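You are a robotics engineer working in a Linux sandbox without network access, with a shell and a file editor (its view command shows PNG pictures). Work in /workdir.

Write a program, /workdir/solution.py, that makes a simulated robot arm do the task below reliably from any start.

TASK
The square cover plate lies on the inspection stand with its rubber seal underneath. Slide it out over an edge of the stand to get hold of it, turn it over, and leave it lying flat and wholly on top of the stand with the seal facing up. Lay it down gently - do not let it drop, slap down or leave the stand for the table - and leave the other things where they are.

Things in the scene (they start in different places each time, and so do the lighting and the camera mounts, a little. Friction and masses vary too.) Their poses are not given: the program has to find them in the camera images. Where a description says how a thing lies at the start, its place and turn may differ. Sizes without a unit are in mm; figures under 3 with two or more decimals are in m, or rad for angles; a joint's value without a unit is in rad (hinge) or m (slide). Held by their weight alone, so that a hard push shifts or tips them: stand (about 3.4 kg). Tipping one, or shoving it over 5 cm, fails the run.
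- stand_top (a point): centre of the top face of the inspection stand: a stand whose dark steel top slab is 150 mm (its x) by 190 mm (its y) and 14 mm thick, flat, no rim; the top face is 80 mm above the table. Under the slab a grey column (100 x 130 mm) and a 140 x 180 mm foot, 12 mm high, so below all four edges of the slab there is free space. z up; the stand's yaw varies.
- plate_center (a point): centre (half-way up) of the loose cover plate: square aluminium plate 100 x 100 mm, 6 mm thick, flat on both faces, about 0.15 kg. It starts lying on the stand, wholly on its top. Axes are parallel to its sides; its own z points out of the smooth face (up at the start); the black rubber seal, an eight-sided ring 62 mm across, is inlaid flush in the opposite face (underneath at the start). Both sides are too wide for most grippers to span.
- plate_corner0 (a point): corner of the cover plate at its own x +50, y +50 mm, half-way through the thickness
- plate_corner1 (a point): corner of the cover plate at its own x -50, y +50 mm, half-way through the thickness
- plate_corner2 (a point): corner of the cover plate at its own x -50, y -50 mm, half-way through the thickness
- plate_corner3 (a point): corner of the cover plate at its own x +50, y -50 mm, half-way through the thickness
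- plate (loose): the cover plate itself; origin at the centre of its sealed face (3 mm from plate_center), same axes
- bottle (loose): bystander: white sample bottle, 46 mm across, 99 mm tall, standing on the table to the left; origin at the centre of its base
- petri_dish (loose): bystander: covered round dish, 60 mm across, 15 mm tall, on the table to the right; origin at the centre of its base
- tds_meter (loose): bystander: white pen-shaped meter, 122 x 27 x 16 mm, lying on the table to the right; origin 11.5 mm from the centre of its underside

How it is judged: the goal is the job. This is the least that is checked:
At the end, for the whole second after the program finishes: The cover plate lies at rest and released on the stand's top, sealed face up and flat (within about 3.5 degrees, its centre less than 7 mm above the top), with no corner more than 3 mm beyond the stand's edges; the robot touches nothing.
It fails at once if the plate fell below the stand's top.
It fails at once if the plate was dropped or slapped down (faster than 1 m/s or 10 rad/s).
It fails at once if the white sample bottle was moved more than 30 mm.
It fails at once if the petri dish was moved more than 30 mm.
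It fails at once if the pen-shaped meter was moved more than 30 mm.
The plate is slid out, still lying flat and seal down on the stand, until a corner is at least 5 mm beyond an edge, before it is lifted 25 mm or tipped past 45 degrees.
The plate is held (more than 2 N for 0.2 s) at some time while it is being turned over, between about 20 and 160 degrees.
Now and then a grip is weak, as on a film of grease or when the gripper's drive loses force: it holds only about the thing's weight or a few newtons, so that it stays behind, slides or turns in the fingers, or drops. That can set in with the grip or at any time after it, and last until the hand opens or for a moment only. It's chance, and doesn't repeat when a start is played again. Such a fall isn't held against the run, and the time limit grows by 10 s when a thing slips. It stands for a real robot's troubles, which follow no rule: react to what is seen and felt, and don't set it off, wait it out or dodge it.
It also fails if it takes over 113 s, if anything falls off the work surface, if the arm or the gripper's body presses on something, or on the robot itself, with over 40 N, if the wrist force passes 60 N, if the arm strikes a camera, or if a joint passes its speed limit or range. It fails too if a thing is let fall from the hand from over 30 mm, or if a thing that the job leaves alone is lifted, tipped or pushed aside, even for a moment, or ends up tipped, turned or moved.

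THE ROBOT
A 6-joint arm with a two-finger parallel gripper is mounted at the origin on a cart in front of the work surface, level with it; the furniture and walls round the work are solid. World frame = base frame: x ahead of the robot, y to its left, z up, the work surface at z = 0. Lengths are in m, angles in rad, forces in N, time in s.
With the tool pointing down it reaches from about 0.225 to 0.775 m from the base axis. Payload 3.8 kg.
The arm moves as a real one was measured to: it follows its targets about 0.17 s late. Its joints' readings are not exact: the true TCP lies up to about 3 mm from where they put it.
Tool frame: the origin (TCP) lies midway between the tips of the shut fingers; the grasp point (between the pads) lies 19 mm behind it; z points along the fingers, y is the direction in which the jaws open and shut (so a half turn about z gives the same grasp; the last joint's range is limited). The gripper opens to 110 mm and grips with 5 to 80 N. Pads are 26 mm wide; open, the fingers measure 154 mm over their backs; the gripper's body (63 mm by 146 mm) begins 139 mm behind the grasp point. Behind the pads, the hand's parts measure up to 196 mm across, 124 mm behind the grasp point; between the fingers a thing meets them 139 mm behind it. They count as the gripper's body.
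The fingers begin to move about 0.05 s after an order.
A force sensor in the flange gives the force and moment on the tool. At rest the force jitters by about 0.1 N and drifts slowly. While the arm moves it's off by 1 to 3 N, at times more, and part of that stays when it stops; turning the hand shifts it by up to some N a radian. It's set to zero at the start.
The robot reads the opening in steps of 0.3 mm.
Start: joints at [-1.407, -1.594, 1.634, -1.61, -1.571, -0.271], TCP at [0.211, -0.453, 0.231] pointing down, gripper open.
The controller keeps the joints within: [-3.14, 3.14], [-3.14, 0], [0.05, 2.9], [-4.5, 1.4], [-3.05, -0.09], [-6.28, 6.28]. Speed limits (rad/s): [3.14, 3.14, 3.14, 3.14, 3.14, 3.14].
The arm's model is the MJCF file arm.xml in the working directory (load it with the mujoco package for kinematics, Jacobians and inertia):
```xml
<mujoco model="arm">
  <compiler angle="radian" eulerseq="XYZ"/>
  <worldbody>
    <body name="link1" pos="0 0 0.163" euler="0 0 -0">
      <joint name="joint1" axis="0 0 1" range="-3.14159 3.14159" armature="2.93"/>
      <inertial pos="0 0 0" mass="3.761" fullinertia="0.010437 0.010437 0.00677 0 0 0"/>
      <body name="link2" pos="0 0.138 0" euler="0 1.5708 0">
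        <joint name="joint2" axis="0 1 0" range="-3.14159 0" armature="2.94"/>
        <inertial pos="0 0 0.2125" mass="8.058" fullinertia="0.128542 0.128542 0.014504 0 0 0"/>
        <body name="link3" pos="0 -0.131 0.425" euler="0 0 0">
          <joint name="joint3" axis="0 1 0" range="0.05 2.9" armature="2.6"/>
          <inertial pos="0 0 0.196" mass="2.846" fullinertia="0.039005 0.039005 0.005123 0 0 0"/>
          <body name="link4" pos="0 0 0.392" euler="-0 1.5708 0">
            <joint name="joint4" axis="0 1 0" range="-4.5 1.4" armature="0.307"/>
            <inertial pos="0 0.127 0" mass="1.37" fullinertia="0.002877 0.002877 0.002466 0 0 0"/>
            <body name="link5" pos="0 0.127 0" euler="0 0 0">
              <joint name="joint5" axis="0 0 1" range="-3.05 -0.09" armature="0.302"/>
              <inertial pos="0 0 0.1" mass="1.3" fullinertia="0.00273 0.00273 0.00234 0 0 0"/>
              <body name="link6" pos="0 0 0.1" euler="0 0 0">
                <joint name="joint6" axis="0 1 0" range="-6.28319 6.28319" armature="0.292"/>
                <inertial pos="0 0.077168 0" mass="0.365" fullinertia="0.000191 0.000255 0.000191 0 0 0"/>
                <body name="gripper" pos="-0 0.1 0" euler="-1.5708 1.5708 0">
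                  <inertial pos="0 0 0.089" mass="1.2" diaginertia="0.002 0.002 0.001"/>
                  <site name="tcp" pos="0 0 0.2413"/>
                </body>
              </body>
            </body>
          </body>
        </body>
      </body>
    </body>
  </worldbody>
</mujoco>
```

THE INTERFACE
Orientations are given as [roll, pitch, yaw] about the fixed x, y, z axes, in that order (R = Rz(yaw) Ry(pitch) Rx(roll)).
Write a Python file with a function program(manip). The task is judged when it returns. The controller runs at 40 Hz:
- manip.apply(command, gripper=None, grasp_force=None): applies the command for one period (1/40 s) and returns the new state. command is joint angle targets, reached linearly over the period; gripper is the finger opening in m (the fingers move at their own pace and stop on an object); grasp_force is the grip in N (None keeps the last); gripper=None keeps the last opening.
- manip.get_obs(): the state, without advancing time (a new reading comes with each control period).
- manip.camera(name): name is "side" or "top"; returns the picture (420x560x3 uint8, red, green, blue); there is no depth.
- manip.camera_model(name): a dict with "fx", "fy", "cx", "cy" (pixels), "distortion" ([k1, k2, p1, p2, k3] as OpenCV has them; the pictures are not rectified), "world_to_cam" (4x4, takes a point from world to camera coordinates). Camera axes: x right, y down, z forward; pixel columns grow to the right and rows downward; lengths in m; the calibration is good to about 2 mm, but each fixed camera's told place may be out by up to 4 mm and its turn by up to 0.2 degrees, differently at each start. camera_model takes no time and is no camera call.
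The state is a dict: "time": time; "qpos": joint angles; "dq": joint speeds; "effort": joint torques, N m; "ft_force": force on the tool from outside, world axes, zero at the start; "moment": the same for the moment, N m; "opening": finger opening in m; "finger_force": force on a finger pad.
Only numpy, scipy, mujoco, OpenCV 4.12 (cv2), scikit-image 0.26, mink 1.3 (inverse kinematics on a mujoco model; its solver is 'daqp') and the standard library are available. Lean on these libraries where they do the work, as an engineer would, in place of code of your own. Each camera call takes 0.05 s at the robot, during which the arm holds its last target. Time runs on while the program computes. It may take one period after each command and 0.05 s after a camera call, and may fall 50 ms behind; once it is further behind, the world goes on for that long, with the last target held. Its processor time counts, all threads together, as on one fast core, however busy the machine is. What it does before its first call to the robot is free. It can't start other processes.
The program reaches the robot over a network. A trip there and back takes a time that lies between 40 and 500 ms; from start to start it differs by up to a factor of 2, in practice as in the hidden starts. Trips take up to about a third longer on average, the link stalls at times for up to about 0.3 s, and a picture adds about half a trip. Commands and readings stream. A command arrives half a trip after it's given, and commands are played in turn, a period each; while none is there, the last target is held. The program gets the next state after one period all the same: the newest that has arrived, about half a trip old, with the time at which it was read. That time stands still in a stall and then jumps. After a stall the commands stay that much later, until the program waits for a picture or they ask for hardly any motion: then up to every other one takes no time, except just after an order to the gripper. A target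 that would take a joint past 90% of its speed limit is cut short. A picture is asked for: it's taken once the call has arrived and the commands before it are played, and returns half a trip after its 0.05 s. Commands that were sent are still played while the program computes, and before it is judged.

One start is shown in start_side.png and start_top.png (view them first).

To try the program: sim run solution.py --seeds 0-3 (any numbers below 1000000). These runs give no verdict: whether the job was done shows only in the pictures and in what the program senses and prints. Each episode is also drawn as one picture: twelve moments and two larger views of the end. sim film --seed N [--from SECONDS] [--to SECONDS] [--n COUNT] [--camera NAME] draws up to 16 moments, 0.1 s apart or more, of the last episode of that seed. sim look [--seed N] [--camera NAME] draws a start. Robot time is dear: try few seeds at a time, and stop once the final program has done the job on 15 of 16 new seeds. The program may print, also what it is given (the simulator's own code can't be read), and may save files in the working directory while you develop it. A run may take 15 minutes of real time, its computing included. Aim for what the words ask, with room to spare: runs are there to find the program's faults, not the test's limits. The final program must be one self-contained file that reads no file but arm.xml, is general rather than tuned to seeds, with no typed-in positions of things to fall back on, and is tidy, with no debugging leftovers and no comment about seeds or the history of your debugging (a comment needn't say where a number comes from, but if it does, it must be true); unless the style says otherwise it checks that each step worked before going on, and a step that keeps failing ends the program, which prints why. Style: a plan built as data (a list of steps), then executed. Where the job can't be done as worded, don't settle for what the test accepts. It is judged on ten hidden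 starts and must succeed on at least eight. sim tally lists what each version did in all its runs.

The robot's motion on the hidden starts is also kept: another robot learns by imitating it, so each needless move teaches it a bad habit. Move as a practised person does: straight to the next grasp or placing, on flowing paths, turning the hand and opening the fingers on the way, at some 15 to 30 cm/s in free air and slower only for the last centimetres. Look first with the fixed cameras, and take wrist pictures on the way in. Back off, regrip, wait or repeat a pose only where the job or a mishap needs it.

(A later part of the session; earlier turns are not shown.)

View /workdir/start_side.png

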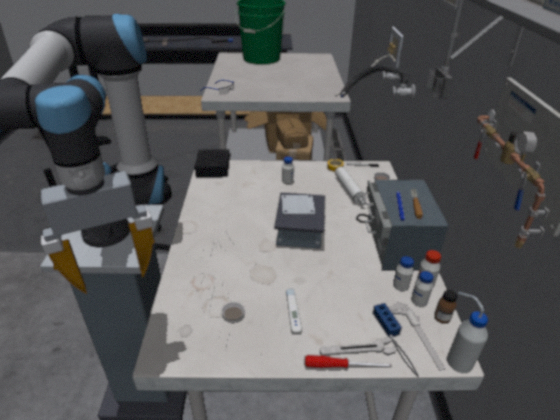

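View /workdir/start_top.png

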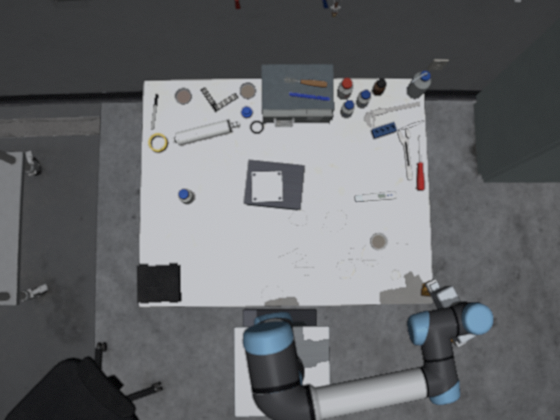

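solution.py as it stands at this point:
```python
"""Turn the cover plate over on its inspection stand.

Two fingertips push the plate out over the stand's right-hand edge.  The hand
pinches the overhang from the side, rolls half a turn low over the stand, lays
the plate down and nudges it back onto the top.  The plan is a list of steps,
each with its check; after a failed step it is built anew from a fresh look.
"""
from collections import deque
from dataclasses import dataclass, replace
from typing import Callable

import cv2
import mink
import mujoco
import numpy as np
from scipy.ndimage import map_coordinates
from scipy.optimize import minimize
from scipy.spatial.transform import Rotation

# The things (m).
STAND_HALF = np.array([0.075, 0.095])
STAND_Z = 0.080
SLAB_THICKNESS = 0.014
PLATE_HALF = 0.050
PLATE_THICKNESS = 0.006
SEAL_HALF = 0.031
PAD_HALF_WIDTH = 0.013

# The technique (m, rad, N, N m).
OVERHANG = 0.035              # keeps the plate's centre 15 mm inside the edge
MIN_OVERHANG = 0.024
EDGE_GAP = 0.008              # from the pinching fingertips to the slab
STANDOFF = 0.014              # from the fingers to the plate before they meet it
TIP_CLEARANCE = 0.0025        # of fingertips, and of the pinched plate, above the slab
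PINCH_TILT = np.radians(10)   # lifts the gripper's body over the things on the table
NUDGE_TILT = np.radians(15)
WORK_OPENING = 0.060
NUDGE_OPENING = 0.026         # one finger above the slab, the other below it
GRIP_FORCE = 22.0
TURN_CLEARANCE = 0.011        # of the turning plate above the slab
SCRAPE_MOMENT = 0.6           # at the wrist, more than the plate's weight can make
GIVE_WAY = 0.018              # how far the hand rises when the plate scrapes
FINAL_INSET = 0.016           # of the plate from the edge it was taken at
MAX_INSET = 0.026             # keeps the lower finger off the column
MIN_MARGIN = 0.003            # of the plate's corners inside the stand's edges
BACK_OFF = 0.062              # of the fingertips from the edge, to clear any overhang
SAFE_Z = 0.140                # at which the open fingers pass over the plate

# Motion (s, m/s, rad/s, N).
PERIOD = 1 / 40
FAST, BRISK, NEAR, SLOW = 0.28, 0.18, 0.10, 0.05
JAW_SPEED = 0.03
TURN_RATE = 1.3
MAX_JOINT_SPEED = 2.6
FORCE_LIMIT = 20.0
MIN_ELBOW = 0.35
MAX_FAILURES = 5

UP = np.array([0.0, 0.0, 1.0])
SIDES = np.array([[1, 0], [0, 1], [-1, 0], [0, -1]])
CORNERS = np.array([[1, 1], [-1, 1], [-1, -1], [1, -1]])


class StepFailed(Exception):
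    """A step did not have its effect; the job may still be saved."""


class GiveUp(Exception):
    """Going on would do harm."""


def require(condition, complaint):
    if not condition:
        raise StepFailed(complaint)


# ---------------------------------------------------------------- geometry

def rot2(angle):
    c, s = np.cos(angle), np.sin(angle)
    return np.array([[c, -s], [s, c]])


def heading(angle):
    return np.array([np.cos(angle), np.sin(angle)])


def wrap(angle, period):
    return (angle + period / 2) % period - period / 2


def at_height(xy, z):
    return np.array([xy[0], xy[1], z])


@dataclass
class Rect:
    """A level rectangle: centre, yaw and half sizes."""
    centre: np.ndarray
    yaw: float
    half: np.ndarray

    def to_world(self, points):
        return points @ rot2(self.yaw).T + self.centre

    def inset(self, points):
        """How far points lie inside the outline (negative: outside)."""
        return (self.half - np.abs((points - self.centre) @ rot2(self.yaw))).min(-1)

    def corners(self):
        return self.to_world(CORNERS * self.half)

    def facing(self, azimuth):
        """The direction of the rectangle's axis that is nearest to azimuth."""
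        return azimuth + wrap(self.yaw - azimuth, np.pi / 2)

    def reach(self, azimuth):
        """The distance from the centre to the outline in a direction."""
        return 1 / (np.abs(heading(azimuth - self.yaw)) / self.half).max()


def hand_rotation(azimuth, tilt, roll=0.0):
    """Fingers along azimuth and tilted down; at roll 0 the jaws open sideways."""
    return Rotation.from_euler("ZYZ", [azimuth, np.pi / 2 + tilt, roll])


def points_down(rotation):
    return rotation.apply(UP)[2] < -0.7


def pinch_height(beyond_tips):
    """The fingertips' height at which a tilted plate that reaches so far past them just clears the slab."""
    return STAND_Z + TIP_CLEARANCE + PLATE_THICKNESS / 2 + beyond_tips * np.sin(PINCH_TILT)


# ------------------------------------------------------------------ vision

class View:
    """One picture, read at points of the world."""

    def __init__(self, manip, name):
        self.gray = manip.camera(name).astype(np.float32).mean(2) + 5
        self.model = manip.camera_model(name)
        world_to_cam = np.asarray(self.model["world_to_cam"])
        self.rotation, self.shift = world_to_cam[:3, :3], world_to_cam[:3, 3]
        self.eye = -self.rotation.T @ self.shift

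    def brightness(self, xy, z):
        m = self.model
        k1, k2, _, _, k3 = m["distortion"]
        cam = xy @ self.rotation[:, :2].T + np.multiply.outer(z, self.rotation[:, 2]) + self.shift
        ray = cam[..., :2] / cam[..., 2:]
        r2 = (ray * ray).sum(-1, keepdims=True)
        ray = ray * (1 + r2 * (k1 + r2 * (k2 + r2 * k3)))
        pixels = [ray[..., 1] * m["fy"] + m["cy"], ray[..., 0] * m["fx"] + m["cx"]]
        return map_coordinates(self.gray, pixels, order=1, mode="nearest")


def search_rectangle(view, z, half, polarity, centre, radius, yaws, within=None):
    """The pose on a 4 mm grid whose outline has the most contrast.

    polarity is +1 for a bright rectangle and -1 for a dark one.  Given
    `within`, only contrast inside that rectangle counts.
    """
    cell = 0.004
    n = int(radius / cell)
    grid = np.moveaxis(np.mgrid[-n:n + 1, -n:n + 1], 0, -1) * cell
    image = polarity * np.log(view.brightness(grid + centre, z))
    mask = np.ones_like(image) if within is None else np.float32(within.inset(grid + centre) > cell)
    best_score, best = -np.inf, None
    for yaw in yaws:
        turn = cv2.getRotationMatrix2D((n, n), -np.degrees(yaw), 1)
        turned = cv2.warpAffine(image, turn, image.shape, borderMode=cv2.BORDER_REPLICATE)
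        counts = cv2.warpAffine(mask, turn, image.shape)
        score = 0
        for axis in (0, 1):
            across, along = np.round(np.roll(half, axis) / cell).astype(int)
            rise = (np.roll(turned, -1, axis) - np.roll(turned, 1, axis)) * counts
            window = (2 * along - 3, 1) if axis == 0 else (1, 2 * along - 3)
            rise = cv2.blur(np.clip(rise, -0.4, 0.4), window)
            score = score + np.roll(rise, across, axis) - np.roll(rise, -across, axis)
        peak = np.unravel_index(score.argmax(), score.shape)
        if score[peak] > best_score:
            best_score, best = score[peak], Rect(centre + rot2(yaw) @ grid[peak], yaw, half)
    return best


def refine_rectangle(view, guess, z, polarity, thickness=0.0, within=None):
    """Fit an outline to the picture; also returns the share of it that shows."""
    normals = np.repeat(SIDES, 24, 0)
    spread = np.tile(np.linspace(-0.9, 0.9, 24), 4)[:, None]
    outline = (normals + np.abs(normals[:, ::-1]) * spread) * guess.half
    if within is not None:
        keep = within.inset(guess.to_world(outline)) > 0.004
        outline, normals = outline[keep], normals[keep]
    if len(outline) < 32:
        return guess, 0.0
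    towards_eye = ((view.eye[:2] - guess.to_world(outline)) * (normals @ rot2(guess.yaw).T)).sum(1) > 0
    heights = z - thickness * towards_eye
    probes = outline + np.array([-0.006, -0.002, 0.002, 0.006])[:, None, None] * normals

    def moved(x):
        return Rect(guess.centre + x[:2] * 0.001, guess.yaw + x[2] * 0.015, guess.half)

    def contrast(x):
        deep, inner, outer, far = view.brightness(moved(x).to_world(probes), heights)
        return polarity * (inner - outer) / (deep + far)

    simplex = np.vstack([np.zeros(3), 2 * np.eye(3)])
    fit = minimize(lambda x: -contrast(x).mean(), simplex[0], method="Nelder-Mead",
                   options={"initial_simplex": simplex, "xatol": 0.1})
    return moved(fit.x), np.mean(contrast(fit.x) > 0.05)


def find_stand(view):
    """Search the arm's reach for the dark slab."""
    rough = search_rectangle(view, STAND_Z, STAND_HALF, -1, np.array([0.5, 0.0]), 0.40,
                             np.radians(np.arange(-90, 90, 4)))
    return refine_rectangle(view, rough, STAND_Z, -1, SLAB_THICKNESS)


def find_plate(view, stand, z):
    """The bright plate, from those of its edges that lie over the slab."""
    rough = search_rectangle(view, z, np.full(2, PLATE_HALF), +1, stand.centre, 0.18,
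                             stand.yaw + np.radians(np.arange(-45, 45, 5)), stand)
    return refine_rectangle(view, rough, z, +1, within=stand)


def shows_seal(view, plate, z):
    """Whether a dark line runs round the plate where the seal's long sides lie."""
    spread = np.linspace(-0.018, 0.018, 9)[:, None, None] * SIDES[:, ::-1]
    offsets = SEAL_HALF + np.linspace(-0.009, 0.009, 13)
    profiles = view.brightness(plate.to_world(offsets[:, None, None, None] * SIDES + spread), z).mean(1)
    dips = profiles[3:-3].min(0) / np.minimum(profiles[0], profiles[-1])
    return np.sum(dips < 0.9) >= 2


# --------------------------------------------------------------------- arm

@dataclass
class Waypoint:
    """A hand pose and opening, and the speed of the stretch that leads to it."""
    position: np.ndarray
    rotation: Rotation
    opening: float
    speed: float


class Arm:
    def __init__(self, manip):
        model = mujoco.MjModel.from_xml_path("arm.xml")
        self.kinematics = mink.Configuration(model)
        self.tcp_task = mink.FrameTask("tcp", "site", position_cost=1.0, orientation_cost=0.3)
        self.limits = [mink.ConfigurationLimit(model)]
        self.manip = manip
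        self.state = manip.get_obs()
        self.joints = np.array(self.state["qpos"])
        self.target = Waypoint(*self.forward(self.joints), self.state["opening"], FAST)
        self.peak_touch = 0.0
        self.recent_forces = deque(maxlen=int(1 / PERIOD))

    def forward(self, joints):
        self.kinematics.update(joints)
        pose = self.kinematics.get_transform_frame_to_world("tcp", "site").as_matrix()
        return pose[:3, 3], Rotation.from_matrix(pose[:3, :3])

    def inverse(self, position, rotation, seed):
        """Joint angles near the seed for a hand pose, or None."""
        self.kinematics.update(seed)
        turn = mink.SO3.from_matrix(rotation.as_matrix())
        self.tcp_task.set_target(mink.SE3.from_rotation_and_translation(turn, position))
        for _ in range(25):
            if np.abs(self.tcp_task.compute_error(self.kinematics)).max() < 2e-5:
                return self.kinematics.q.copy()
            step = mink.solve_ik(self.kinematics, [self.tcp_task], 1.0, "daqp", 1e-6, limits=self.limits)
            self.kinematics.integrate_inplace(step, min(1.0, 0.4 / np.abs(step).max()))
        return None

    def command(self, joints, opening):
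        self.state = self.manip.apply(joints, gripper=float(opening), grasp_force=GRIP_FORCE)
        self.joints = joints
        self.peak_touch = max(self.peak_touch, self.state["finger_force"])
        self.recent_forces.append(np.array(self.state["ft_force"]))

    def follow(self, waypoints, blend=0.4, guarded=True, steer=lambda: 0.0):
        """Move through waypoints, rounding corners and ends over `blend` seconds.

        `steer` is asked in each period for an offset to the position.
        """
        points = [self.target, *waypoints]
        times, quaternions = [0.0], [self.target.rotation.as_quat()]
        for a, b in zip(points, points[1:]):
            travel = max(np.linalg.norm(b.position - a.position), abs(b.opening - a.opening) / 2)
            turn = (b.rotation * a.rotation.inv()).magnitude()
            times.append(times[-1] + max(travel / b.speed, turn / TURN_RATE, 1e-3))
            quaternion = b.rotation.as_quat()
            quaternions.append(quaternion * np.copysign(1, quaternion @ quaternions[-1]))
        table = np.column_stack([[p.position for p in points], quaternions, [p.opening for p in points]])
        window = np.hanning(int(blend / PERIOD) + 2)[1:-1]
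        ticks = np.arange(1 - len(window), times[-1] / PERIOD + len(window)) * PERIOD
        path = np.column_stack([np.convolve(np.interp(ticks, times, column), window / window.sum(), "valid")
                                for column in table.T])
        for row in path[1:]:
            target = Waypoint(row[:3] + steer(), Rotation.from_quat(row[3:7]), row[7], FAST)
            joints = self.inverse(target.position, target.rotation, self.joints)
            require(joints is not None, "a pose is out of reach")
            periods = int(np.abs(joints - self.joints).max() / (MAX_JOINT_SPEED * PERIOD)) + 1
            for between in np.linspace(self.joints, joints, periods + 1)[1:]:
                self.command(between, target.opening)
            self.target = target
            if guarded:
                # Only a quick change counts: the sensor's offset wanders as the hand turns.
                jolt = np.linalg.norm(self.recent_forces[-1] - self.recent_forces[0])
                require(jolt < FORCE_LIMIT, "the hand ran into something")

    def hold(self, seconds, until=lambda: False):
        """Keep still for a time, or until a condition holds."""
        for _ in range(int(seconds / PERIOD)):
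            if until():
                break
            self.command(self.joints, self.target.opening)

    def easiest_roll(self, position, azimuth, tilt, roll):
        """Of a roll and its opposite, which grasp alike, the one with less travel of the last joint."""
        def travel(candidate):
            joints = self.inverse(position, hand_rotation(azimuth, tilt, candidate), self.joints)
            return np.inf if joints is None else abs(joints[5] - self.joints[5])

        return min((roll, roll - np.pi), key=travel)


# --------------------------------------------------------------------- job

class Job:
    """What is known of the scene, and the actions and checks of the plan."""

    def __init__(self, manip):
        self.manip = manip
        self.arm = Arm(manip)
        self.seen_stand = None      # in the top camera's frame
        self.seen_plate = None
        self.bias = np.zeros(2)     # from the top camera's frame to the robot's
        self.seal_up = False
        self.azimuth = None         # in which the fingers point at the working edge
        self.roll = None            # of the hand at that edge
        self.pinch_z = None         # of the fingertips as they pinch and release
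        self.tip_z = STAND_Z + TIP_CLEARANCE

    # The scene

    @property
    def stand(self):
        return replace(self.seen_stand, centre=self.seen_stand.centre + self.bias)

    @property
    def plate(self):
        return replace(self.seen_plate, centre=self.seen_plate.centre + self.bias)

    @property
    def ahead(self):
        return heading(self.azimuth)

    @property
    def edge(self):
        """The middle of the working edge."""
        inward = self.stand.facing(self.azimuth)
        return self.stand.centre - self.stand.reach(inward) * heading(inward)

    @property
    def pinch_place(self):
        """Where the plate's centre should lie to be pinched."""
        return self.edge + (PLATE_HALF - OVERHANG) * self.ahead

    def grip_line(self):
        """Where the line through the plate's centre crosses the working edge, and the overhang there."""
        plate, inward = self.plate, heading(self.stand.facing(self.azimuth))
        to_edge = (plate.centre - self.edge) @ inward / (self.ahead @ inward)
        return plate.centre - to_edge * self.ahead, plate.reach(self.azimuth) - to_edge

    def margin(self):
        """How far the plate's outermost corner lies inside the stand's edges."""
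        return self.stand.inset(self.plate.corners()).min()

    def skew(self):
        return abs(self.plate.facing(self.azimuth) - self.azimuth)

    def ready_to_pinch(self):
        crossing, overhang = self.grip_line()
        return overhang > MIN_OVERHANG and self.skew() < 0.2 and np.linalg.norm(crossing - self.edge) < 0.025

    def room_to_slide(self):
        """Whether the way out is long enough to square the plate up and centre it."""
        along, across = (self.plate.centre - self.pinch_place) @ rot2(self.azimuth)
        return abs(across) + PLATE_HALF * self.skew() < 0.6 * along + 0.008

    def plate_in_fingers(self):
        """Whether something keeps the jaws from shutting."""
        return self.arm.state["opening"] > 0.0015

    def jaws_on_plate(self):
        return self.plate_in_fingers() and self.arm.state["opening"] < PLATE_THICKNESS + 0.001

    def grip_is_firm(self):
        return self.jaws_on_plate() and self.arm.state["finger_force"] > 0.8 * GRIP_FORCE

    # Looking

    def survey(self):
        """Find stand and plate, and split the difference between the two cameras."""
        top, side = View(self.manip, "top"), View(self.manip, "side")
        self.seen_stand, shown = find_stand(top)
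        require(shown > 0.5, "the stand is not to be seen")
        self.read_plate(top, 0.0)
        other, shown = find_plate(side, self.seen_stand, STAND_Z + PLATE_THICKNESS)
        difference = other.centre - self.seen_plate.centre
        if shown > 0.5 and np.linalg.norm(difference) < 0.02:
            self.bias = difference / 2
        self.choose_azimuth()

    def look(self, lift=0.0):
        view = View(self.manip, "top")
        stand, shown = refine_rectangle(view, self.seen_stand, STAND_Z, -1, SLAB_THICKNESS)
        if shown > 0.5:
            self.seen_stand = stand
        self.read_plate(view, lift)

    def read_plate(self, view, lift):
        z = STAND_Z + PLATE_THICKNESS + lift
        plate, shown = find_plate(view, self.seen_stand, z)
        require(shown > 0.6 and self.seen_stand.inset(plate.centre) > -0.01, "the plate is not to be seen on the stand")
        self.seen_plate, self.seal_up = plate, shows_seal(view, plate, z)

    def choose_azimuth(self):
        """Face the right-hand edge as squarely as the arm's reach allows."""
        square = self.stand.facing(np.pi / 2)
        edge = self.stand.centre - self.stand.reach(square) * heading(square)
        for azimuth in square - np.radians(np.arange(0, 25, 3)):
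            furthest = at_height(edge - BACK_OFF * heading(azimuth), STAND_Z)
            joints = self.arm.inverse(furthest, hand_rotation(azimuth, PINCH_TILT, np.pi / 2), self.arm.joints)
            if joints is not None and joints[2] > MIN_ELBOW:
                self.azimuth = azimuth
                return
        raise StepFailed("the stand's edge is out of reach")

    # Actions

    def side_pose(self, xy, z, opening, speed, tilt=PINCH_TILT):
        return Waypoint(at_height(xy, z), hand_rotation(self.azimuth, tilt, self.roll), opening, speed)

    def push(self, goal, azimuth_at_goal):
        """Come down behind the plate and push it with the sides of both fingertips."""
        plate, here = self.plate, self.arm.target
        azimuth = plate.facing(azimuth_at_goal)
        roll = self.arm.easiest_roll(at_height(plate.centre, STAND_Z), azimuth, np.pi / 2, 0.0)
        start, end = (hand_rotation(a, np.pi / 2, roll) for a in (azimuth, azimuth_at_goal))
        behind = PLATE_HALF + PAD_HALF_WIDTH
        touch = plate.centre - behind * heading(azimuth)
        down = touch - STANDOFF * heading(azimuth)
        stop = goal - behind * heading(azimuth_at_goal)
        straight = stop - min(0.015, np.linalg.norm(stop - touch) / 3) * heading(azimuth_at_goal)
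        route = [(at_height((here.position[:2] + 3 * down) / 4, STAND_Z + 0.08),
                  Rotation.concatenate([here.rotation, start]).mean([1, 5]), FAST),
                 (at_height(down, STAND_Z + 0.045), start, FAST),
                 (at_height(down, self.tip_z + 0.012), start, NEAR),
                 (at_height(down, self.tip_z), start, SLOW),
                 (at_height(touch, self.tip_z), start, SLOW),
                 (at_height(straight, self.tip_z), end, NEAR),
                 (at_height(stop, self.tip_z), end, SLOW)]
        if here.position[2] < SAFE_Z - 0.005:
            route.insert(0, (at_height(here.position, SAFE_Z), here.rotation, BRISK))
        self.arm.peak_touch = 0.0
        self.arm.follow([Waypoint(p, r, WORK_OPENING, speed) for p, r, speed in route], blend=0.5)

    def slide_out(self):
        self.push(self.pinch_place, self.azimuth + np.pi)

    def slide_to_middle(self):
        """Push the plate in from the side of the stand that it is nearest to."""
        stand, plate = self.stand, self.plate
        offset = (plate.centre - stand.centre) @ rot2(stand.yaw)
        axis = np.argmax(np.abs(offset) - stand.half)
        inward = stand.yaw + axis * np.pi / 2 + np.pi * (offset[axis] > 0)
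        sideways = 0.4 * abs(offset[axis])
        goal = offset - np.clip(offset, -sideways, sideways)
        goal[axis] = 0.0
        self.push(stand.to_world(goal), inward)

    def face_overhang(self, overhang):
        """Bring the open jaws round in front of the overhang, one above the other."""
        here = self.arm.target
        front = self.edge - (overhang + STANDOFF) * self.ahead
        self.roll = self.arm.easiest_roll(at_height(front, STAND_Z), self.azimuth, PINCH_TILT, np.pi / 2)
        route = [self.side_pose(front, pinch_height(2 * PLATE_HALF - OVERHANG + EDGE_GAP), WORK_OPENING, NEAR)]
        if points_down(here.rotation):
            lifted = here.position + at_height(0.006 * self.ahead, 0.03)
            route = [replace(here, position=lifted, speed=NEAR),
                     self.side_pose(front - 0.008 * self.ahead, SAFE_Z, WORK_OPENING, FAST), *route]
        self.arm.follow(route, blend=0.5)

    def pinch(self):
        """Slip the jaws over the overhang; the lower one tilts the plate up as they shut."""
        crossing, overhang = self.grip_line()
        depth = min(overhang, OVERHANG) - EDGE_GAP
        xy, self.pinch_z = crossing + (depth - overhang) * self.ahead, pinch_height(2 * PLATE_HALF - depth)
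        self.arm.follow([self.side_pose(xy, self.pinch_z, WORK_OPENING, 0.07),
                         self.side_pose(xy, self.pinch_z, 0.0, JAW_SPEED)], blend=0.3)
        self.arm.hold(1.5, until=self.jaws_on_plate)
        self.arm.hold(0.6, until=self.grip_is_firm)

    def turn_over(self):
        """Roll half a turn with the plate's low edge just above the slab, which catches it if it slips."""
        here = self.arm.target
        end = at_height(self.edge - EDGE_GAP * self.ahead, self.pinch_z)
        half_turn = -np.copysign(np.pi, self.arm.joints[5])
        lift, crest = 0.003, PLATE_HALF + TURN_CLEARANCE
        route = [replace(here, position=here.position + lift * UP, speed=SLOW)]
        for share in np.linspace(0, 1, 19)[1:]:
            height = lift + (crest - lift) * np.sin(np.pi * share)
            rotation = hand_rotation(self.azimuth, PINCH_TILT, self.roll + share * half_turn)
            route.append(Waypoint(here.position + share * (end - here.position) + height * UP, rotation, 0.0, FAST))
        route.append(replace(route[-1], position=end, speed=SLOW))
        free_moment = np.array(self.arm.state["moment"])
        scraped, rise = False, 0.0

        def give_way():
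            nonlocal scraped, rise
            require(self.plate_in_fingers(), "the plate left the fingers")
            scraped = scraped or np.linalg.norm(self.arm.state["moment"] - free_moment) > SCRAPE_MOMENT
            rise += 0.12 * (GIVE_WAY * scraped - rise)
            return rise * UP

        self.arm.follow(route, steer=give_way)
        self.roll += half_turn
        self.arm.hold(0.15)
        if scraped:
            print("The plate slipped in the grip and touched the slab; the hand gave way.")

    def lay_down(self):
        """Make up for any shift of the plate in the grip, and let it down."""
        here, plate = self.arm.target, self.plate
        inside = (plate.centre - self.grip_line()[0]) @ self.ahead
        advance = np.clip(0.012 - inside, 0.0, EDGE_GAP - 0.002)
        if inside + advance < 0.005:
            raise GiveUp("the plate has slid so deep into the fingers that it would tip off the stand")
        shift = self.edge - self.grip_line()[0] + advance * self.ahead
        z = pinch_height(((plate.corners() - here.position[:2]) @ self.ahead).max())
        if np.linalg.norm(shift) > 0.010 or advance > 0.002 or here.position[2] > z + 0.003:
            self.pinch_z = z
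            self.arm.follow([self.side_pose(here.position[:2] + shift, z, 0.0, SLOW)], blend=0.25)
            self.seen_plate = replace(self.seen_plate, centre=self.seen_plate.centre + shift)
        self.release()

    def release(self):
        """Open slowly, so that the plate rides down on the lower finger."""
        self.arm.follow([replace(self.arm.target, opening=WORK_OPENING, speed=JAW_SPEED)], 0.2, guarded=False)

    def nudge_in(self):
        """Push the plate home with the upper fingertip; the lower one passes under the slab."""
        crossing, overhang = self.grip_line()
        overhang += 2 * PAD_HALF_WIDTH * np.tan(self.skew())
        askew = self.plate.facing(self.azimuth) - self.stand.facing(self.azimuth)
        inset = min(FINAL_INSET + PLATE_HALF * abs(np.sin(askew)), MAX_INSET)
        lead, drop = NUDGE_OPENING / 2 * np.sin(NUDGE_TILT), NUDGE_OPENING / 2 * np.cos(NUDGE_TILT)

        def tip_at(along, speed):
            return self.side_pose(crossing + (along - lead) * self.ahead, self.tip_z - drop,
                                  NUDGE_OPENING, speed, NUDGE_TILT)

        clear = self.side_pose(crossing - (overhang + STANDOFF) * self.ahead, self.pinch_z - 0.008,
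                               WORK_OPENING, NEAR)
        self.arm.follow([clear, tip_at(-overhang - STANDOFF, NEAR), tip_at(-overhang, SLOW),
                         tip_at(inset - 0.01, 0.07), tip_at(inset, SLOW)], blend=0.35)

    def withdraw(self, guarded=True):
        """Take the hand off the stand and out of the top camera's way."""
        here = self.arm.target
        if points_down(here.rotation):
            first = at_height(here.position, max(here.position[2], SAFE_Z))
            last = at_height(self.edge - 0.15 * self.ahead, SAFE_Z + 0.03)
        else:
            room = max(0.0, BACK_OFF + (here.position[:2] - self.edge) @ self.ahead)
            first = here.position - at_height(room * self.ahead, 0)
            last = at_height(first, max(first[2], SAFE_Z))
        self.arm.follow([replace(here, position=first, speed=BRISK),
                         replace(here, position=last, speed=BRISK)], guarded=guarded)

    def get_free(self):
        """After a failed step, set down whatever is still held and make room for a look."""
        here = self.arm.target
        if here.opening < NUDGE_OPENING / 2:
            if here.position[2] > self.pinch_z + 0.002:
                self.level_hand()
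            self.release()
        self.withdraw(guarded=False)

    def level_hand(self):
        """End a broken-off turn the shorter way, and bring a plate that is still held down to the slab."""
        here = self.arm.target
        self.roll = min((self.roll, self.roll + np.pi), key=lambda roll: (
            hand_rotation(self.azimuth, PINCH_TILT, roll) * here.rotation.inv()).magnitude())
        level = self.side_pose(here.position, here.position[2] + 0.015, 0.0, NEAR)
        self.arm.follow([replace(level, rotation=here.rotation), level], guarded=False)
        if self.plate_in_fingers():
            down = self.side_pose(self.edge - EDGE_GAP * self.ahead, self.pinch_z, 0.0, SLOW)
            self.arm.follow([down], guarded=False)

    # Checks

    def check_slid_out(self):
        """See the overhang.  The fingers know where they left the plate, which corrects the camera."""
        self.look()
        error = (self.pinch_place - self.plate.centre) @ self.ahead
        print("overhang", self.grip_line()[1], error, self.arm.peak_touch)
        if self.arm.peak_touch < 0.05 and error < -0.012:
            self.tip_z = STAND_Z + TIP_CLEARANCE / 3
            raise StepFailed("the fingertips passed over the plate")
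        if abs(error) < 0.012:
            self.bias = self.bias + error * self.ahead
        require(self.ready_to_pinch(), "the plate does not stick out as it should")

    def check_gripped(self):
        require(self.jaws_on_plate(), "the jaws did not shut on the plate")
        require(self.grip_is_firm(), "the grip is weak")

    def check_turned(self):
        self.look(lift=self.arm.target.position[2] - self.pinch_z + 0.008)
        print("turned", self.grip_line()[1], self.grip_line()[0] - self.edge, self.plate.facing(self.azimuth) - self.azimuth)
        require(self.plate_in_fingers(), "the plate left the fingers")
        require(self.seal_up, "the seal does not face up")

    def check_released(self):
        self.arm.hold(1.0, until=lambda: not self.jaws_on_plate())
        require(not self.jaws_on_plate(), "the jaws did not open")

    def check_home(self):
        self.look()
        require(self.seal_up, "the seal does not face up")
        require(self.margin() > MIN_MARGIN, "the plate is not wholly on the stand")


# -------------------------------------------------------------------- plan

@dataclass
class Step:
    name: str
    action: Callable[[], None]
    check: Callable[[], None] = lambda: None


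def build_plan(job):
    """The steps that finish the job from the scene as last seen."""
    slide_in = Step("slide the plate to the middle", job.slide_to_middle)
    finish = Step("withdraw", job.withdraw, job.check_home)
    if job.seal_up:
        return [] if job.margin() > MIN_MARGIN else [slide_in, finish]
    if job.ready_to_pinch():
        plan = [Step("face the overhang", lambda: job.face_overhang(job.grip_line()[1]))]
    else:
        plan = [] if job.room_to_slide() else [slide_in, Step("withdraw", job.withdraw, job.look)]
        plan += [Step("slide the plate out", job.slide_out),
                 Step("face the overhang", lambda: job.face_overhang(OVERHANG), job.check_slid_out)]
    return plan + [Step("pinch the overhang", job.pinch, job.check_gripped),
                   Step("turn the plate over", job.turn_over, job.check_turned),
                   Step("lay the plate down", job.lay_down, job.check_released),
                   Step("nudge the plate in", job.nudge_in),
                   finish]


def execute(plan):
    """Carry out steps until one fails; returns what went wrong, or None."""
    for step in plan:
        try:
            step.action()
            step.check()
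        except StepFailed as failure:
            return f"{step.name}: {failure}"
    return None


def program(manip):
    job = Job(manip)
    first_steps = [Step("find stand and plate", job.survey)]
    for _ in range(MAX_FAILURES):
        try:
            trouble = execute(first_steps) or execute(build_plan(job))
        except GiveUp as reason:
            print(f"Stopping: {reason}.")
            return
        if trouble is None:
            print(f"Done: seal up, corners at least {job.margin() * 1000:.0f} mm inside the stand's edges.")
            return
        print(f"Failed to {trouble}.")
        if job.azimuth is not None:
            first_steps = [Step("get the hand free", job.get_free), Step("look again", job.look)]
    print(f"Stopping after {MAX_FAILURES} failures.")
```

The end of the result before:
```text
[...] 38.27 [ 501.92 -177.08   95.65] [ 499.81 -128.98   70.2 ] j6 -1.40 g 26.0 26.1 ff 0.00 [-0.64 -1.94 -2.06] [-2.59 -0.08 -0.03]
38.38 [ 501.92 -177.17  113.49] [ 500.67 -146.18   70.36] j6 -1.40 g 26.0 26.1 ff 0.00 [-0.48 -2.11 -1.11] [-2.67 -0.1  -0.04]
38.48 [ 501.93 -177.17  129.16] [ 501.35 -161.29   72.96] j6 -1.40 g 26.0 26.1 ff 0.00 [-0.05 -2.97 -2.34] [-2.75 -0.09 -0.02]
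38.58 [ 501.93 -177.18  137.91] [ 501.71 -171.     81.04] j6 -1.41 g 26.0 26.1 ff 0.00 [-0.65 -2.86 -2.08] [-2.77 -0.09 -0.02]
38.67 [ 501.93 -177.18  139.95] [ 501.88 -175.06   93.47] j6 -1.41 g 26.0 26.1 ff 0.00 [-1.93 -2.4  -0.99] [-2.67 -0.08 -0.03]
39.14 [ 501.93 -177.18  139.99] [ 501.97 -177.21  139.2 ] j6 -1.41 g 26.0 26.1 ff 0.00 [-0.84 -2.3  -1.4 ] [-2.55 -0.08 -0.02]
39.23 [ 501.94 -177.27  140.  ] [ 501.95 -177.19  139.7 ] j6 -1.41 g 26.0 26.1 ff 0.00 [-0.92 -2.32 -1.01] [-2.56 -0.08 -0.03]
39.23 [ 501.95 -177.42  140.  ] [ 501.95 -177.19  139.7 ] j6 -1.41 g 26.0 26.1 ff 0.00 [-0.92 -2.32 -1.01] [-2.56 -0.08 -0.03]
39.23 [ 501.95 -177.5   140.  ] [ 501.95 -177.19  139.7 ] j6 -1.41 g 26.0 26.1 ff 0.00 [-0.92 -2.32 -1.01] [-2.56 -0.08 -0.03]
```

```bash
cd /workdir; python - <<'E'
s=open('solution.py').read()
def rep(a,b):
    global s
    assert s.count(a)==1,a
    s=s.replace(a,b)
def block(a,b,new):
    global s
    i=s.index(a); j=s.index(b,i); s=s[:i]+new+s[j:]
block("    def nudge_in","    def withdraw",'''    def nudge_in(self):
        """Push the plate home with the upper fingertip; the lower one passes under the slab.

        The tip starts level with the slab, where its push cannot tip the overhang
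        down, and rises just before the edge.
        """
        crossing, overhang = self.grip_line()
        overhang += 2 * PAD_HALF_WIDTH * np.tan(self.skew())
        askew = self.plate.facing(self.azimuth) - self.stand.facing(self.azimuth)
        inset = min(FINAL_INSET + PLATE_HALF * abs(np.sin(askew)), MAX_INSET)
        lead, drop = NUDGE_OPENING / 2 * np.sin(NUDGE_TILT), NUDGE_OPENING / 2 * np.cos(NUDGE_TILT)
        tip_route = [(-overhang - STANDOFF, STAND_Z, NEAR),
                     (-overhang, STAND_Z, SLOW),
                     (-min(overhang, 0.018), STAND_Z, GENTLE),
                     (-min(overhang, 0.009), self.tip_z, GENTLE),
                     (inset - 0.01, self.tip_z, GENTLE),
                     (inset, self.tip_z, SLOW)]
        route = [self.side_pose(crossing - (overhang + STANDOFF) * self.ahead, self.pinch_z - 0.008,
                                WORK_OPENING, NEAR)]
        route += [self.side_pose(crossing + (along - lead) * self.ahead, z - drop, NUDGE_OPENING, speed, NUDGE_TILT)
                  for along, z, speed in tip_route]
        self.arm.follow(route, blend=0.35)

''')
rep("FAST, BRISK, NEAR, SLOW = 0.28, 0.18, 0.10, 0.05","FAST, BRISK, NEAR, GENTLE, SLOW = 0.28, 0.18, 0.10, 0.07, 0.05")
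rep("WORK_OPENING, 0.07)","WORK_OPENING, GENTLE)")
rep("TIP_CLEARANCE = 0.0025 ","TIP_CLEARANCE = 0.0022 ")
open('solution.py','w').write(s)
E
cat > off2.py <<'E'
import numpy as np, solution as S, itertools, kin, glob, pickle
np.set_printoptions(precision=2,suppress=True,linewidth=160)
class F:
    def __init__(s): s.q=np.array([-1.407, -1.594, 1.634, -1.61, -1.571, -0.271]); s.L=[]
    def get_obs(s): return dict(qpos=s.q,opening=.004 if s.L else .11,finger_force=22,ft_force=np.zeros(3),moment=np.zeros(3))
    def apply(s,q,gripper,**k): s.q=q; s.L.append(np.r_[q,gripper]); return s.get_obs()
for x,y,a in itertools.product((.46,.64),(-.12,.2),(-.3,0,.3)):
    f=F(); j=S.Job(f); j.seen_stand=S.Rect(np.array([x,y]),a,S.STAND_HALF); j.seen_plate=S.Rect(j.seen_stand.to_world(np.array([.012,.03])),a+.2,np.full(2,.05))
    try:
        j.choose_azimuth(); room=j.room_to_slide(); j.slide_out(); j.face_overhang(S.OVERHANG); j.seen_plate=S.Rect(j.pinch_place,j.azimuth,j.plate.half)
        for act in (j.pinch,j.turn_over,j.lay_down,j.nudge_in,j.withdraw): act()
        n=len(f.L); j.slide_to_middle(); j.withdraw()
    except S.StepFailed as e: print('FAIL',e)
    L=np.array(f.L); low=1;wl=1
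    for r in L:
        p,R=kin.fk(r[:6]); wl=min(wl,kin.D.xpos[4:7,2].min())
        for zb,h,w in((-.158,.073,.0315),(-.143,r[6]/2+.043,.02)): low=min(low,p[2]+zb*R[2,2]-h*abs(R[2,1])-w*abs(R[2,0]))
    print(x,y,a,room,'beta',np.degrees(j.azimuth-a-np.pi/2).round(),'T',n/40,'v',np.abs(np.diff(L[:,:6],axis=0)).max(0)*40,'j3min %.2f j5max %.2f body %.3f wrist %.3f'%(L[:,2].min(),L[:,4].max(),low,wl))
class C:
    def __init__(s,p): s.p=p
    def camera(s,n): return s.p[1]
    def camera_model(s,n): return s.p[2]
seen=set(); P=[pickle.load(open(f,'rb'))['pics'][0] for f in glob.glob('old/*')]+[(0,d['top'],d['top_m']) for d in (pickle.load(open(f,'rb')) for f in glob.glob('data/s*.pkl'))]
import inspect
src=inspect.getsource(S.search_rectangle).replace("        peak =","        REC.append((score,yaw,grid))\n        peak =")
REC=[];S.REC=REC; exec(src,S.__dict__)
for p in P:
    key=round(p[2]['world_to_cam'][0,3],6)
    if key in seen: continue
    seen.add(key); REC.clear(); v=S.View(C(p),'top'); st,sh=S.find_stand(v)
    best=max(r[0].max() for r in REC); sec=max(np.where(np.linalg.norm(g@S.rot2(a).T+[.5,0]-st.centre,axis=-1)>.02,s,0).max() for s,a,g in REC)
    print(st.centre,np.degrees(st.yaw).round(),'%.2f best %.2f second %.2f'%(sh,best,sec))
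E
python off2.py
```

```text
0.46 -0.12 -0.3 True beta 0.0 T 16.475 v [0.67 0.64 0.96 1.25 0.44 1.3 ] j3min 1.25 j5max -0.93 body 0.038 wrist 0.150
0.46 -0.12 0 True beta 0.0 T 16.45 v [0.7  0.82 1.11 1.36 0.42 1.3 ] j3min 0.83 j5max -1.07 body 0.038 wrist 0.150
0.46 -0.12 0.3 True beta -6.0 T 16.475 v [0.72 0.93 1.21 1.42 0.42 1.3 ] j3min 0.38 j5max -1.15 body 0.038 wrist 0.150
0.46 0.2 -0.3 True beta 0.0 T 17.5 v [0.84 0.52 0.55 0.9  0.8  1.3 ] j3min 1.63 j5max -0.62 body 0.038 wrist 0.150
0.46 0.2 0 True beta 0.0 T 17.525 v [0.84 0.52 0.74 1.08 0.65 1.3 ] j3min 1.61 j5max -0.74 body 0.038 wrist 0.150
0.46 0.2 0.3 True beta 0.0 T 17.425 v [0.89 0.59 0.93 1.24 0.48 1.3 ] j3min 1.25 j5max -0.87 body 0.038 wrist 0.150
0.64 -0.12 -0.3 True beta 0.0 T 17.1 v [0.53 0.62 1.12 1.35 0.58 1.3 ] j3min 0.67 j5max -0.71 body 0.038 wrist 0.150
FAIL a pose is out of reach
0.64 -0.12 0 True beta -12.0 T 17.05 v [0.61 0.73 1.8  1.25 0.57 1.3 ] j3min 0.06 j5max -0.73 body 0.038 wrist 0.150
FAIL the stand's edge is out of reach
Traceback (most recent call last):
  File "/workdir/off2.py", line 18, in <module>
    print(x,y,a,room,'beta',np.degrees(j.azimuth-a-np.pi/2).round(),'T',n/40,'v',np.abs(np.diff(L[:,:6],axis=0)).max(0)*40,'j3min %.2f j5max %.2f body %.3f wrist %.3f'%(L[:,2].min(),L[:,4].max(),low,wl))
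                                       ~~~~~~~~~^~
TypeError: unsupported operand type(s) for -: 'NoneType' and 'float'
```

```bash
cd /workdir; python - <<'E'
s=open('solution.py').read()
def rep(a,b,n=1):
    global s
    assert s.count(a)==n,(a,s.count(a))
    s=s.replace(a,b)
def block(a,b,new):
    global s
    i=s.index(a); j=s.index(b,i); s=s[:i]+new+s[j:]
block("        for azimuth in square","        raise StepFailed(\"the stand's edge",'''        for azimuth in square - np.radians(np.arange(0, 34, 3)):
            furthest = at_height(edge - (BACK_OFF + 0.005) * heading(azimuth), SAFE_Z)
            joints = self.arm.inverse(furthest, hand_rotation(azimuth, PINCH_TILT, np.pi / 2), self.arm.joints)
            if joints is not None and joints[2] > MIN_ELBOW:
                self.azimuth = azimuth
                self.edge_gap = EDGE_GAP + PAD_HALF_WIDTH * np.tan(square - azimuth)
                return
''')
rep("        self.roll = None ","        self.edge_gap = None        # from the middle of the fingertips to that edge\n        self.roll = None ")
rep("min(overhang, OVERHANG) - EDGE_GAP","min(overhang, OVERHANG) - self.edge_gap")
rep("self.edge - EDGE_GAP * self.ahead","self.edge - self.edge_gap * self.ahead",2)
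rep("- OVERHANG + EDGE_GAP)","- OVERHANG + self.edge_gap)")
rep("min(overhang, 0.018)","min(overhang, self.edge_gap + 0.010)")
rep("min(overhang, 0.009)","min(overhang, self.edge_gap + 0.001)")
rep("MIN_ELBOW = 0.35","MIN_ELBOW = 0.3")
open('solution.py','w').write(s)
s=open('off2.py').read()
s=s.replace("print('FAIL',e)","print('FAIL',x,y,a,e,len(f.L)/40); continue").replace("(.46,.64),(-.12,.2),(-.3,0,.3)","(.48,.62,.64),(-.12,-.09,.2),(-.28,0,.28)")
open('off2.py','w').write(s)
E
python off2.py
```

```text
0.48 -0.12 -0.28 True beta 0.0 T 16.525 v [0.66 0.63 0.98 1.27 0.45 1.3 ] j3min 1.18 j5max -0.91 body 0.038 wrist 0.150
0.48 -0.12 0 True beta 0.0 T 16.475 v [0.68 0.81 1.13 1.38 0.43 1.3 ] j3min 0.75 j5max -1.05 body 0.038 wrist 0.150
0.48 -0.12 0.28 True beta -9.0 T 16.525 v [0.7  0.9  1.22 1.43 0.43 1.3 ] j3min 0.40 j5max -1.08 body 0.038 wrist 0.151
0.48 -0.09 -0.28 True beta 0.0 T 16.6 v [0.67 0.6  0.93 1.23 0.46 1.3 ] j3min 1.27 j5max -0.90 body 0.038 wrist 0.150
0.48 -0.09 0 True beta 0.0 T 16.575 v [0.7  0.77 1.09 1.35 0.43 1.3 ] j3min 0.88 j5max -1.02 body 0.038 wrist 0.150
0.48 -0.09 0.28 True beta -6.0 T 16.6 v [0.72 0.89 1.19 1.42 0.43 1.3 ] j3min 0.50 j5max -1.09 body 0.038 wrist 0.151
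0.48 0.2 -0.28 True beta 0.0 T 17.525 v [0.8  0.52 0.56 0.92 0.8  1.3 ] j3min 1.63 j5max -0.59 body 0.038 wrist 0.150
0.48 0.2 0 True beta 0.0 T 17.525 v [0.82 0.52 0.75 1.09 0.66 1.3 ] j3min 1.55 j5max -0.72 body 0.038 wrist 0.150
0.48 0.2 0.28 True beta 0.0 T 17.45 v [0.86 0.58 0.94 1.25 0.49 1.3 ] j3min 1.21 j5max -0.85 body 0.038 wrist 0.150
0.62 -0.12 -0.28 True beta 0.0 T 16.825 v [0.6  0.62 1.11 1.35 0.56 1.3 ] j3min 0.72 j5max -0.74 body 0.038 wrist 0.150
FAIL 0.62 -0.12 0 a pose is out of reach 17.5
0.62 -0.12 0.28 False beta -30.0 T 16.95 v [0.62 0.77 1.27 1.43 0.59 1.3 ] j3min 0.25 j5max -0.70 body 0.038 wrist 0.152
0.62 -0.09 -0.28 True beta 0.0 T 17.125 v [0.55 0.58 1.04 1.31 0.58 1.3 ] j3min 0.85 j5max -0.72 body 0.038 wrist 0.150
0.62 -0.09 0 True beta -6.0 T 16.925 v [0.62 0.82 1.27 1.46 0.54 1.3 ] j3min 0.23 j5max -0.81 body 0.038 wrist 0.151
FAIL 0.62 -0.09 0.28 a pose is out of reach 17.55
0.62 0.2 -0.28 True beta 0.0 T 17.75 v [0.7  0.54 0.67 0.91 0.83 1.3 ] j3min 1.23 j5max -0.42 body 0.038 wrist 0.150
0.62 0.2 0 True beta 0.0 T 17.7 v [0.72 0.53 0.89 1.17 0.69 1.3 ] j3min 1.07 j5max -0.59 body 0.038 wrist 0.150
0.62 0.2 0.28 True beta 0.0 T 17.625 v [0.73 0.73 1.23 1.42 0.56 1.3 ] j3min 0.41 j5max -0.76 body 0.038 wrist 0.150
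0.64 -0.12 -0.28 True beta 0.0 T 17.1 v [0.53 0.64 1.14 1.36 0.58 1.3 ] j3min 0.62 j5max -0.72 body 0.038 wrist 0.150
FAIL 0.64 -0.12 0 a pose is out of reach 17.6
FAIL 0.64 -0.12 0.28 a pose is out of reach 17.475
0.64 -0.09 -0.28 True beta 0.0 T 17.125 v [0.55 0.59 1.07 1.32 0.59 1.3 ] j3min 0.76 j5max -0.70 body 0.038 wrist 0.150
0.64 -0.09 0 True beta -9.0 T 17.025 v [0.61 0.81 1.28 1.45 0.57 1.3 ] j3min 0.21 j5max -0.75 body 0.038 wrist 0.151
FAIL 0.64 -0.09 0.28 a pose is out of reach 17.625
0.64 0.2 -0.28 True beta 0.0 T 17.775 v [0.69 0.55 0.71 0.92 0.84 1.3 ] j3min 1.16 j5max -0.40 body 0.038 wrist 0.150
0.64 0.2 0 True beta 0.0 T 17.725 v [0.71 0.54 0.92 1.19 0.7  1.3 ] j3min 0.98 j5max -0.58 body 0.038 wrist 0.150
FAIL 0.64 0.2 0.28 a pose is out of reach 18.25
[0.49 0.01] 13.0 1.00 best 1.41 second 0.87
[0.51 0.05] -11.0 1.00 best 1.51 second 0.90
[ 0.62 -0.04] -0.0 0.90 best 1.26 second 0.94
[ 0.6  -0.01] -14.0 0.80 best 1.53 second 0.95
[ 0.6  -0.03] 2.0 1.00 best 1.60 second 0.96
[ 0.49 -0.02] 3.0 1.00 best 1.43 second 0.88
[ 0.51 -0.06] -3.0 0.98 best 1.37 second 0.76
[0.49 0.07] -12.0 1.00 best 1.41 second 0.96
[0.63 0.01] 0.0 1.00 best 1.56 second 0.93
[0.58 0.08] 3.0 1.00 best 1.45 second 0.94
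[ 0.54 -0.  ] -3.0 1.00 best 1.60 second 0.96
[ 0.52 -0.06] 1.0 1.00 best 1.22 second 0.81
[0.52 0.02] -12.0 0.90 best 1.16 second 0.92
[ 0.48 -0.02] 6.0 1.00 best 1.60 second 0.84
[0.59 0.  ] -12.0 1.00 best 1.59 second 1.00
[ 0.62 -0.02] -3.0 1.00 best 1.53 second 0.87
[0.56 0.17] -8.0 1.00 best 1.58 second 0.94
[ 0.6  -0.09] -10.0 0.91 best 1.48 second 0.88
[0.5  0.11] 8.0 1.00 best 1.60 second 0.90
[0.6  0.06] 8.0 1.00 best 1.58 second 0.97
[ 0.5  -0.04] -13.0 1.00 best 1.51 second 0.98
[0.62 0.14] -6.0 1.00 best 1.60 second 1.03
```

```bash
cd /workdir; python - <<'E'
s=open('solution.py').read()
def rep(a,b,n=1):
    global s
    assert s.count(a)==n,(a,s.count(a))
    s=s.replace(a,b)
rep('''        if here.position[2] < SAFE_Z - 0.005:
            route.insert(0, (at_height(here.position, SAFE_Z), here.rotation, BRISK))
''','''        if not points_down(here.rotation):
            route.insert(0, (at_height(self.edge, SAFE_Z), here.rotation, BRISK))
''')
rep("np.clip(rise, -0.4, 0.4)","np.clip(rise, -0.22, 0.22)")
open('solution.py','w').write(s)
E
cat >> off2.py <<'E'
import importlib; importlib.reload(S)
worst=[]
for f in glob.glob('old/*')+glob.glob('logs/*'):
    st=None; row=[]
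    for p in pickle.load(open(f,'rb'))['pics']:
        if p[0]!='top': continue
        v=S.View(C(p),'top'); st=st or S.find_stand(v)[0]
        pl,sh=S.find_plate(v,st,.09); row.append('%.2f%s'%(sh,'S' if S.shows_seal(v,pl,.09) else '-'))
    print(f,' '.join(row))
E
python off2.py | cut -c1-130
```

```text
0.48 -0.12 -0.28 True beta 0.0 T 16.525 v [0.66 0.63 0.96 1.26 0.5  1.3 ] j3min 1.24 j5max -0.91 body 0.038 wrist 0.150
0.48 -0.12 0 True beta 0.0 T 16.475 v [0.68 0.81 1.1  1.37 0.46 1.3 ] j3min 0.79 j5max -1.05 body 0.038 wrist 0.150
0.48 -0.12 0.28 True beta -9.0 T 16.525 v [0.7  0.9  1.17 1.42 0.46 1.3 ] j3min 0.44 j5max -1.08 body 0.038 wrist 0.151
0.48 -0.09 -0.28 True beta 0.0 T 16.6 v [0.67 0.6  0.92 1.23 0.51 1.3 ] j3min 1.34 j5max -0.90 body 0.038 wrist 0.150
0.48 -0.09 0 True beta 0.0 T 16.575 v [0.7  0.77 1.06 1.34 0.47 1.3 ] j3min 0.93 j5max -1.02 body 0.038 wrist 0.150
0.48 -0.09 0.28 True beta -6.0 T 16.6 v [0.72 0.89 1.15 1.41 0.45 1.3 ] j3min 0.54 j5max -1.09 body 0.038 wrist 0.151
0.48 0.2 -0.28 True beta 0.0 T 17.525 v [0.8  0.52 0.56 0.91 0.8  1.3 ] j3min 1.63 j5max -0.59 body 0.038 wrist 0.150
0.48 0.2 0 True beta 0.0 T 17.525 v [0.82 0.52 0.75 1.08 0.66 1.3 ] j3min 1.58 j5max -0.72 body 0.038 wrist 0.150
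0.48 0.2 0.28 True beta 0.0 T 17.45 v [0.86 0.57 0.93 1.24 0.54 1.3 ] j3min 1.28 j5max -0.85 body 0.038 wrist 0.150
0.62 -0.12 -0.28 True beta 0.0 T 16.825 v [0.6  0.58 1.09 1.34 0.61 1.3 ] j3min 0.82 j5max -0.74 body 0.038 wrist 0.150
0.62 -0.12 0 True beta -9.0 T 16.9 v [0.61 0.77 1.27 1.46 0.59 1.3 ] j3min 0.35 j5max -0.79 body 0.038 wrist 0.151
0.62 -0.12 0.28 False beta -30.0 T 16.95 v [0.62 0.68 1.25 1.42 0.64 1.3 ] j3min 0.46 j5max -0.70 body 0.038 wrist 0.152
0.62 -0.09 -0.28 True beta 0.0 T 17.125 v [0.55 0.54 1.03 1.3  0.62 1.3 ] j3min 0.93 j5max -0.72 body 0.038 wrist 0.150
0.62 -0.09 0 True beta -6.0 T 16.925 v [0.62 0.75 1.24 1.45 0.58 1.3 ] j3min 0.42 j5max -0.81 body 0.038 wrist 0.151
0.62 -0.09 0.28 False beta -24.0 T 17.0 v [0.63 0.75 1.28 1.46 0.61 1.3 ] j3min 0.33 j5max -0.75 body 0.038 wrist 0.151
0.62 0.2 -0.28 True beta 0.0 T 17.75 v [0.7  0.54 0.67 0.91 0.83 1.3 ] j3min 1.23 j5max -0.42 body 0.038 wrist 0.150
0.62 0.2 0 True beta 0.0 T 17.7 v [0.72 0.53 0.88 1.17 0.69 1.3 ] j3min 1.10 j5max -0.59 body 0.038 wrist 0.150
0.62 0.2 0.28 True beta 0.0 T 17.625 v [0.73 0.68 1.2  1.41 0.61 1.3 ] j3min 0.55 j5max -0.76 body 0.038 wrist 0.150
0.64 -0.12 -0.28 True beta 0.0 T 17.1 v [0.53 0.59 1.12 1.35 0.63 1.3 ] j3min 0.73 j5max -0.72 body 0.038 wrist 0.150
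0.64 -0.12 0 True beta -12.0 T 16.975 v [0.61 0.73 1.28 1.45 0.62 1.3 ] j3min 0.36 j5max -0.73 body 0.038 wrist 0.151
0.64 -0.12 0.28 False beta -30.0 T 16.975 v [0.61 0.74 1.32 1.46 0.65 1.3 ] j3min 0.26 j5max -0.68 body 0.038 wrist 0.152
0.64 -0.09 -0.28 True beta 0.0 T 17.125 v [0.55 0.55 1.06 1.31 0.64 1.3 ] j3min 0.85 j5max -0.70 body 0.038 wrist 0.150
0.64 -0.09 0 True beta -9.0 T 17.025 v [0.61 0.72 1.25 1.44 0.61 1.3 ] j3min 0.43 j5max -0.75 body 0.038 wrist 0.151
0.64 -0.09 0.28 False beta -27.0 T 17.05 v [0.62 0.72 1.3  1.45 0.64 1.3 ] j3min 0.33 j5max -0.70 body 0.038 wrist 0.151
0.64 0.2 -0.28 True beta 0.0 T 17.775 v [0.69 0.55 0.71 0.91 0.84 1.3 ] j3min 1.16 j5max -0.40 body 0.038 wrist 0.150
0.64 0.2 0 True beta 0.0 T 17.725 v [0.71 0.54 0.92 1.18 0.7  1.3 ] j3min 1.02 j5max -0.58 body 0.038 wrist 0.150
0.64 0.2 0.28 True beta 0.0 T 17.675 v [0.72 0.74 1.28 1.45 0.62 1.3 ] j3min 0.35 j5max -0.75 body 0.038 wrist 0.150
[0.49 0.01] 13.0 1.00 best 0.86 second 0.53
[0.51 0.05] -11.0 1.00 best 0.88 second 0.57
[ 0.62 -0.04] -0.0 0.90 best 0.84 second 0.58
[ 0.6  -0.01] -14.0 0.80 best 0.88 second 0.59
[ 0.6  -0.03] 2.0 1.00 best 0.88 second 0.59
[ 0.49 -0.02] 3.0 1.00 best 0.88 second 0.62
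[ 0.51 -0.06] -3.0 0.98 best 0.88 second 0.56
[0.49 0.07] -12.0 1.00 best 0.88 second 0.60
[0.63 0.01] 0.0 1.00 best 0.88 second 0.58
[0.58 0.08] 3.0 1.00 best 0.88 second 0.57
[ 0.54 -0.  ] -3.0 1.00 best 0.88 second 0.59
[ 0.52 -0.06] 1.0 1.00 best 0.84 second 0.59
[0.52 0.02] -12.0 0.90 best 0.79 second 0.59
[ 0.48 -0.02] 6.0 1.00 best 0.88 second 0.57
[0.59 0.  ] -12.0 1.00 best 0.88 second 0.65
[ 0.62 -0.02] -3.0 1.00 best 0.88 second 0.57
[0.56 0.17] -8.0 1.00 best 0.88 second 0.59
[ 0.6  -0.09] -10.0 0.91 best 0.88 second 0.54
[0.5  0.11] 8.0 1.00 best 0.88 second 0.58
[0.6  0.06] 8.0 1.00 best 0.88 second 0.60
[ 0.5  -0.04] -13.0 1.00 best 0.88 second 0.61
[0.62 0.14] -7.0 1.00 best 0.88 second 0.61
old/22493134.pkl 1.00- 1.00-
old/22523082.pkl 1.00- 1.00- 1.00S 1.00S
old/22542731.pkl 1.00- 1.00- 1.00S 1.00S
old/22498460.pkl 1.00- 1.00- 1.00S
old/22515790.pkl 1.00- 1.00- 1.00S 1.00S
old/22515745.pkl 1.00- 1.00- 1.00S 1.00S
old/22498464.pkl 1.00- 1.00- 0.98S
old/22556036.pkl 1.00- 1.00- 0.98S 0.25- 0.25- 0.25-
old/22545354.pkl 1.00- 1.00- 1.00S 1.00S
old/22545680.pkl 1.00- 0.98- 0.98S 1.00S
old/22523796.pkl 1.00- 1.00- 1.00S 1.00S
old/22498611.pkl 1.00- 1.00- 0.98S
old/22548159.pkl 1.00- 1.00- 0.49- 0.25- 0.25- 0.25-
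old/22552969.pkl 1.00- 0.98- 0.00- 0.41- 0.00- 0.00- 0.41- 0.00- 0.00- 0.43- 0.00- 0.00- 0.38- 0.00-
old/22493207.pkl 1.00- 1.00-
old/22516083.pkl 1.00- 1.00- 1.00S 1.00S
old/22523697.pkl 1.00- 0.98- 0.98S 1.00S
old/22525006.pkl 1.00- 1.00- 0.98S 1.00S
old/22521713.pkl 1.00- 1.00- 1.00S 1.00S
old/22560803.pkl 1.00- 0.98- 0.00- 0.43- 0.00- 0.00- 0.43- 0.00- 0.00- 0.43- 0.00- 0.00- 0.43- 0.00-
old/22498720.pkl 1.00- 1.00- 1.00S
old/22542933.pkl 1.00- 0.98- 0.94S 1.00S
old/22515740.pkl 1.00- 1.00- 0.98S 1.00S
old/22521535.pkl 1.00- 1.00- 1.00S 1.00S
old/22521582.pkl 1.00- 1.00- 0.98S 1.00S
old/22523959.pkl 1.00- 0.98- 1.00S 1.00S
logs/22591132.pkl 1.00- 0.98- 0.00- 0.00- 0.00- 0.00-
logs/22587398.pkl 1.00- 1.00- 0.98- 1.00- 1.00- 1.00S 1.00S
logs/22588672.pkl 1.00- 0.98- 0.98- 1.00- 1.00- 0.98S 0.98S 0.98S 0.97S
logs/22591108.pkl 1.00- 1.00- 0.25- 0.25- 0.25- 0.25-
```

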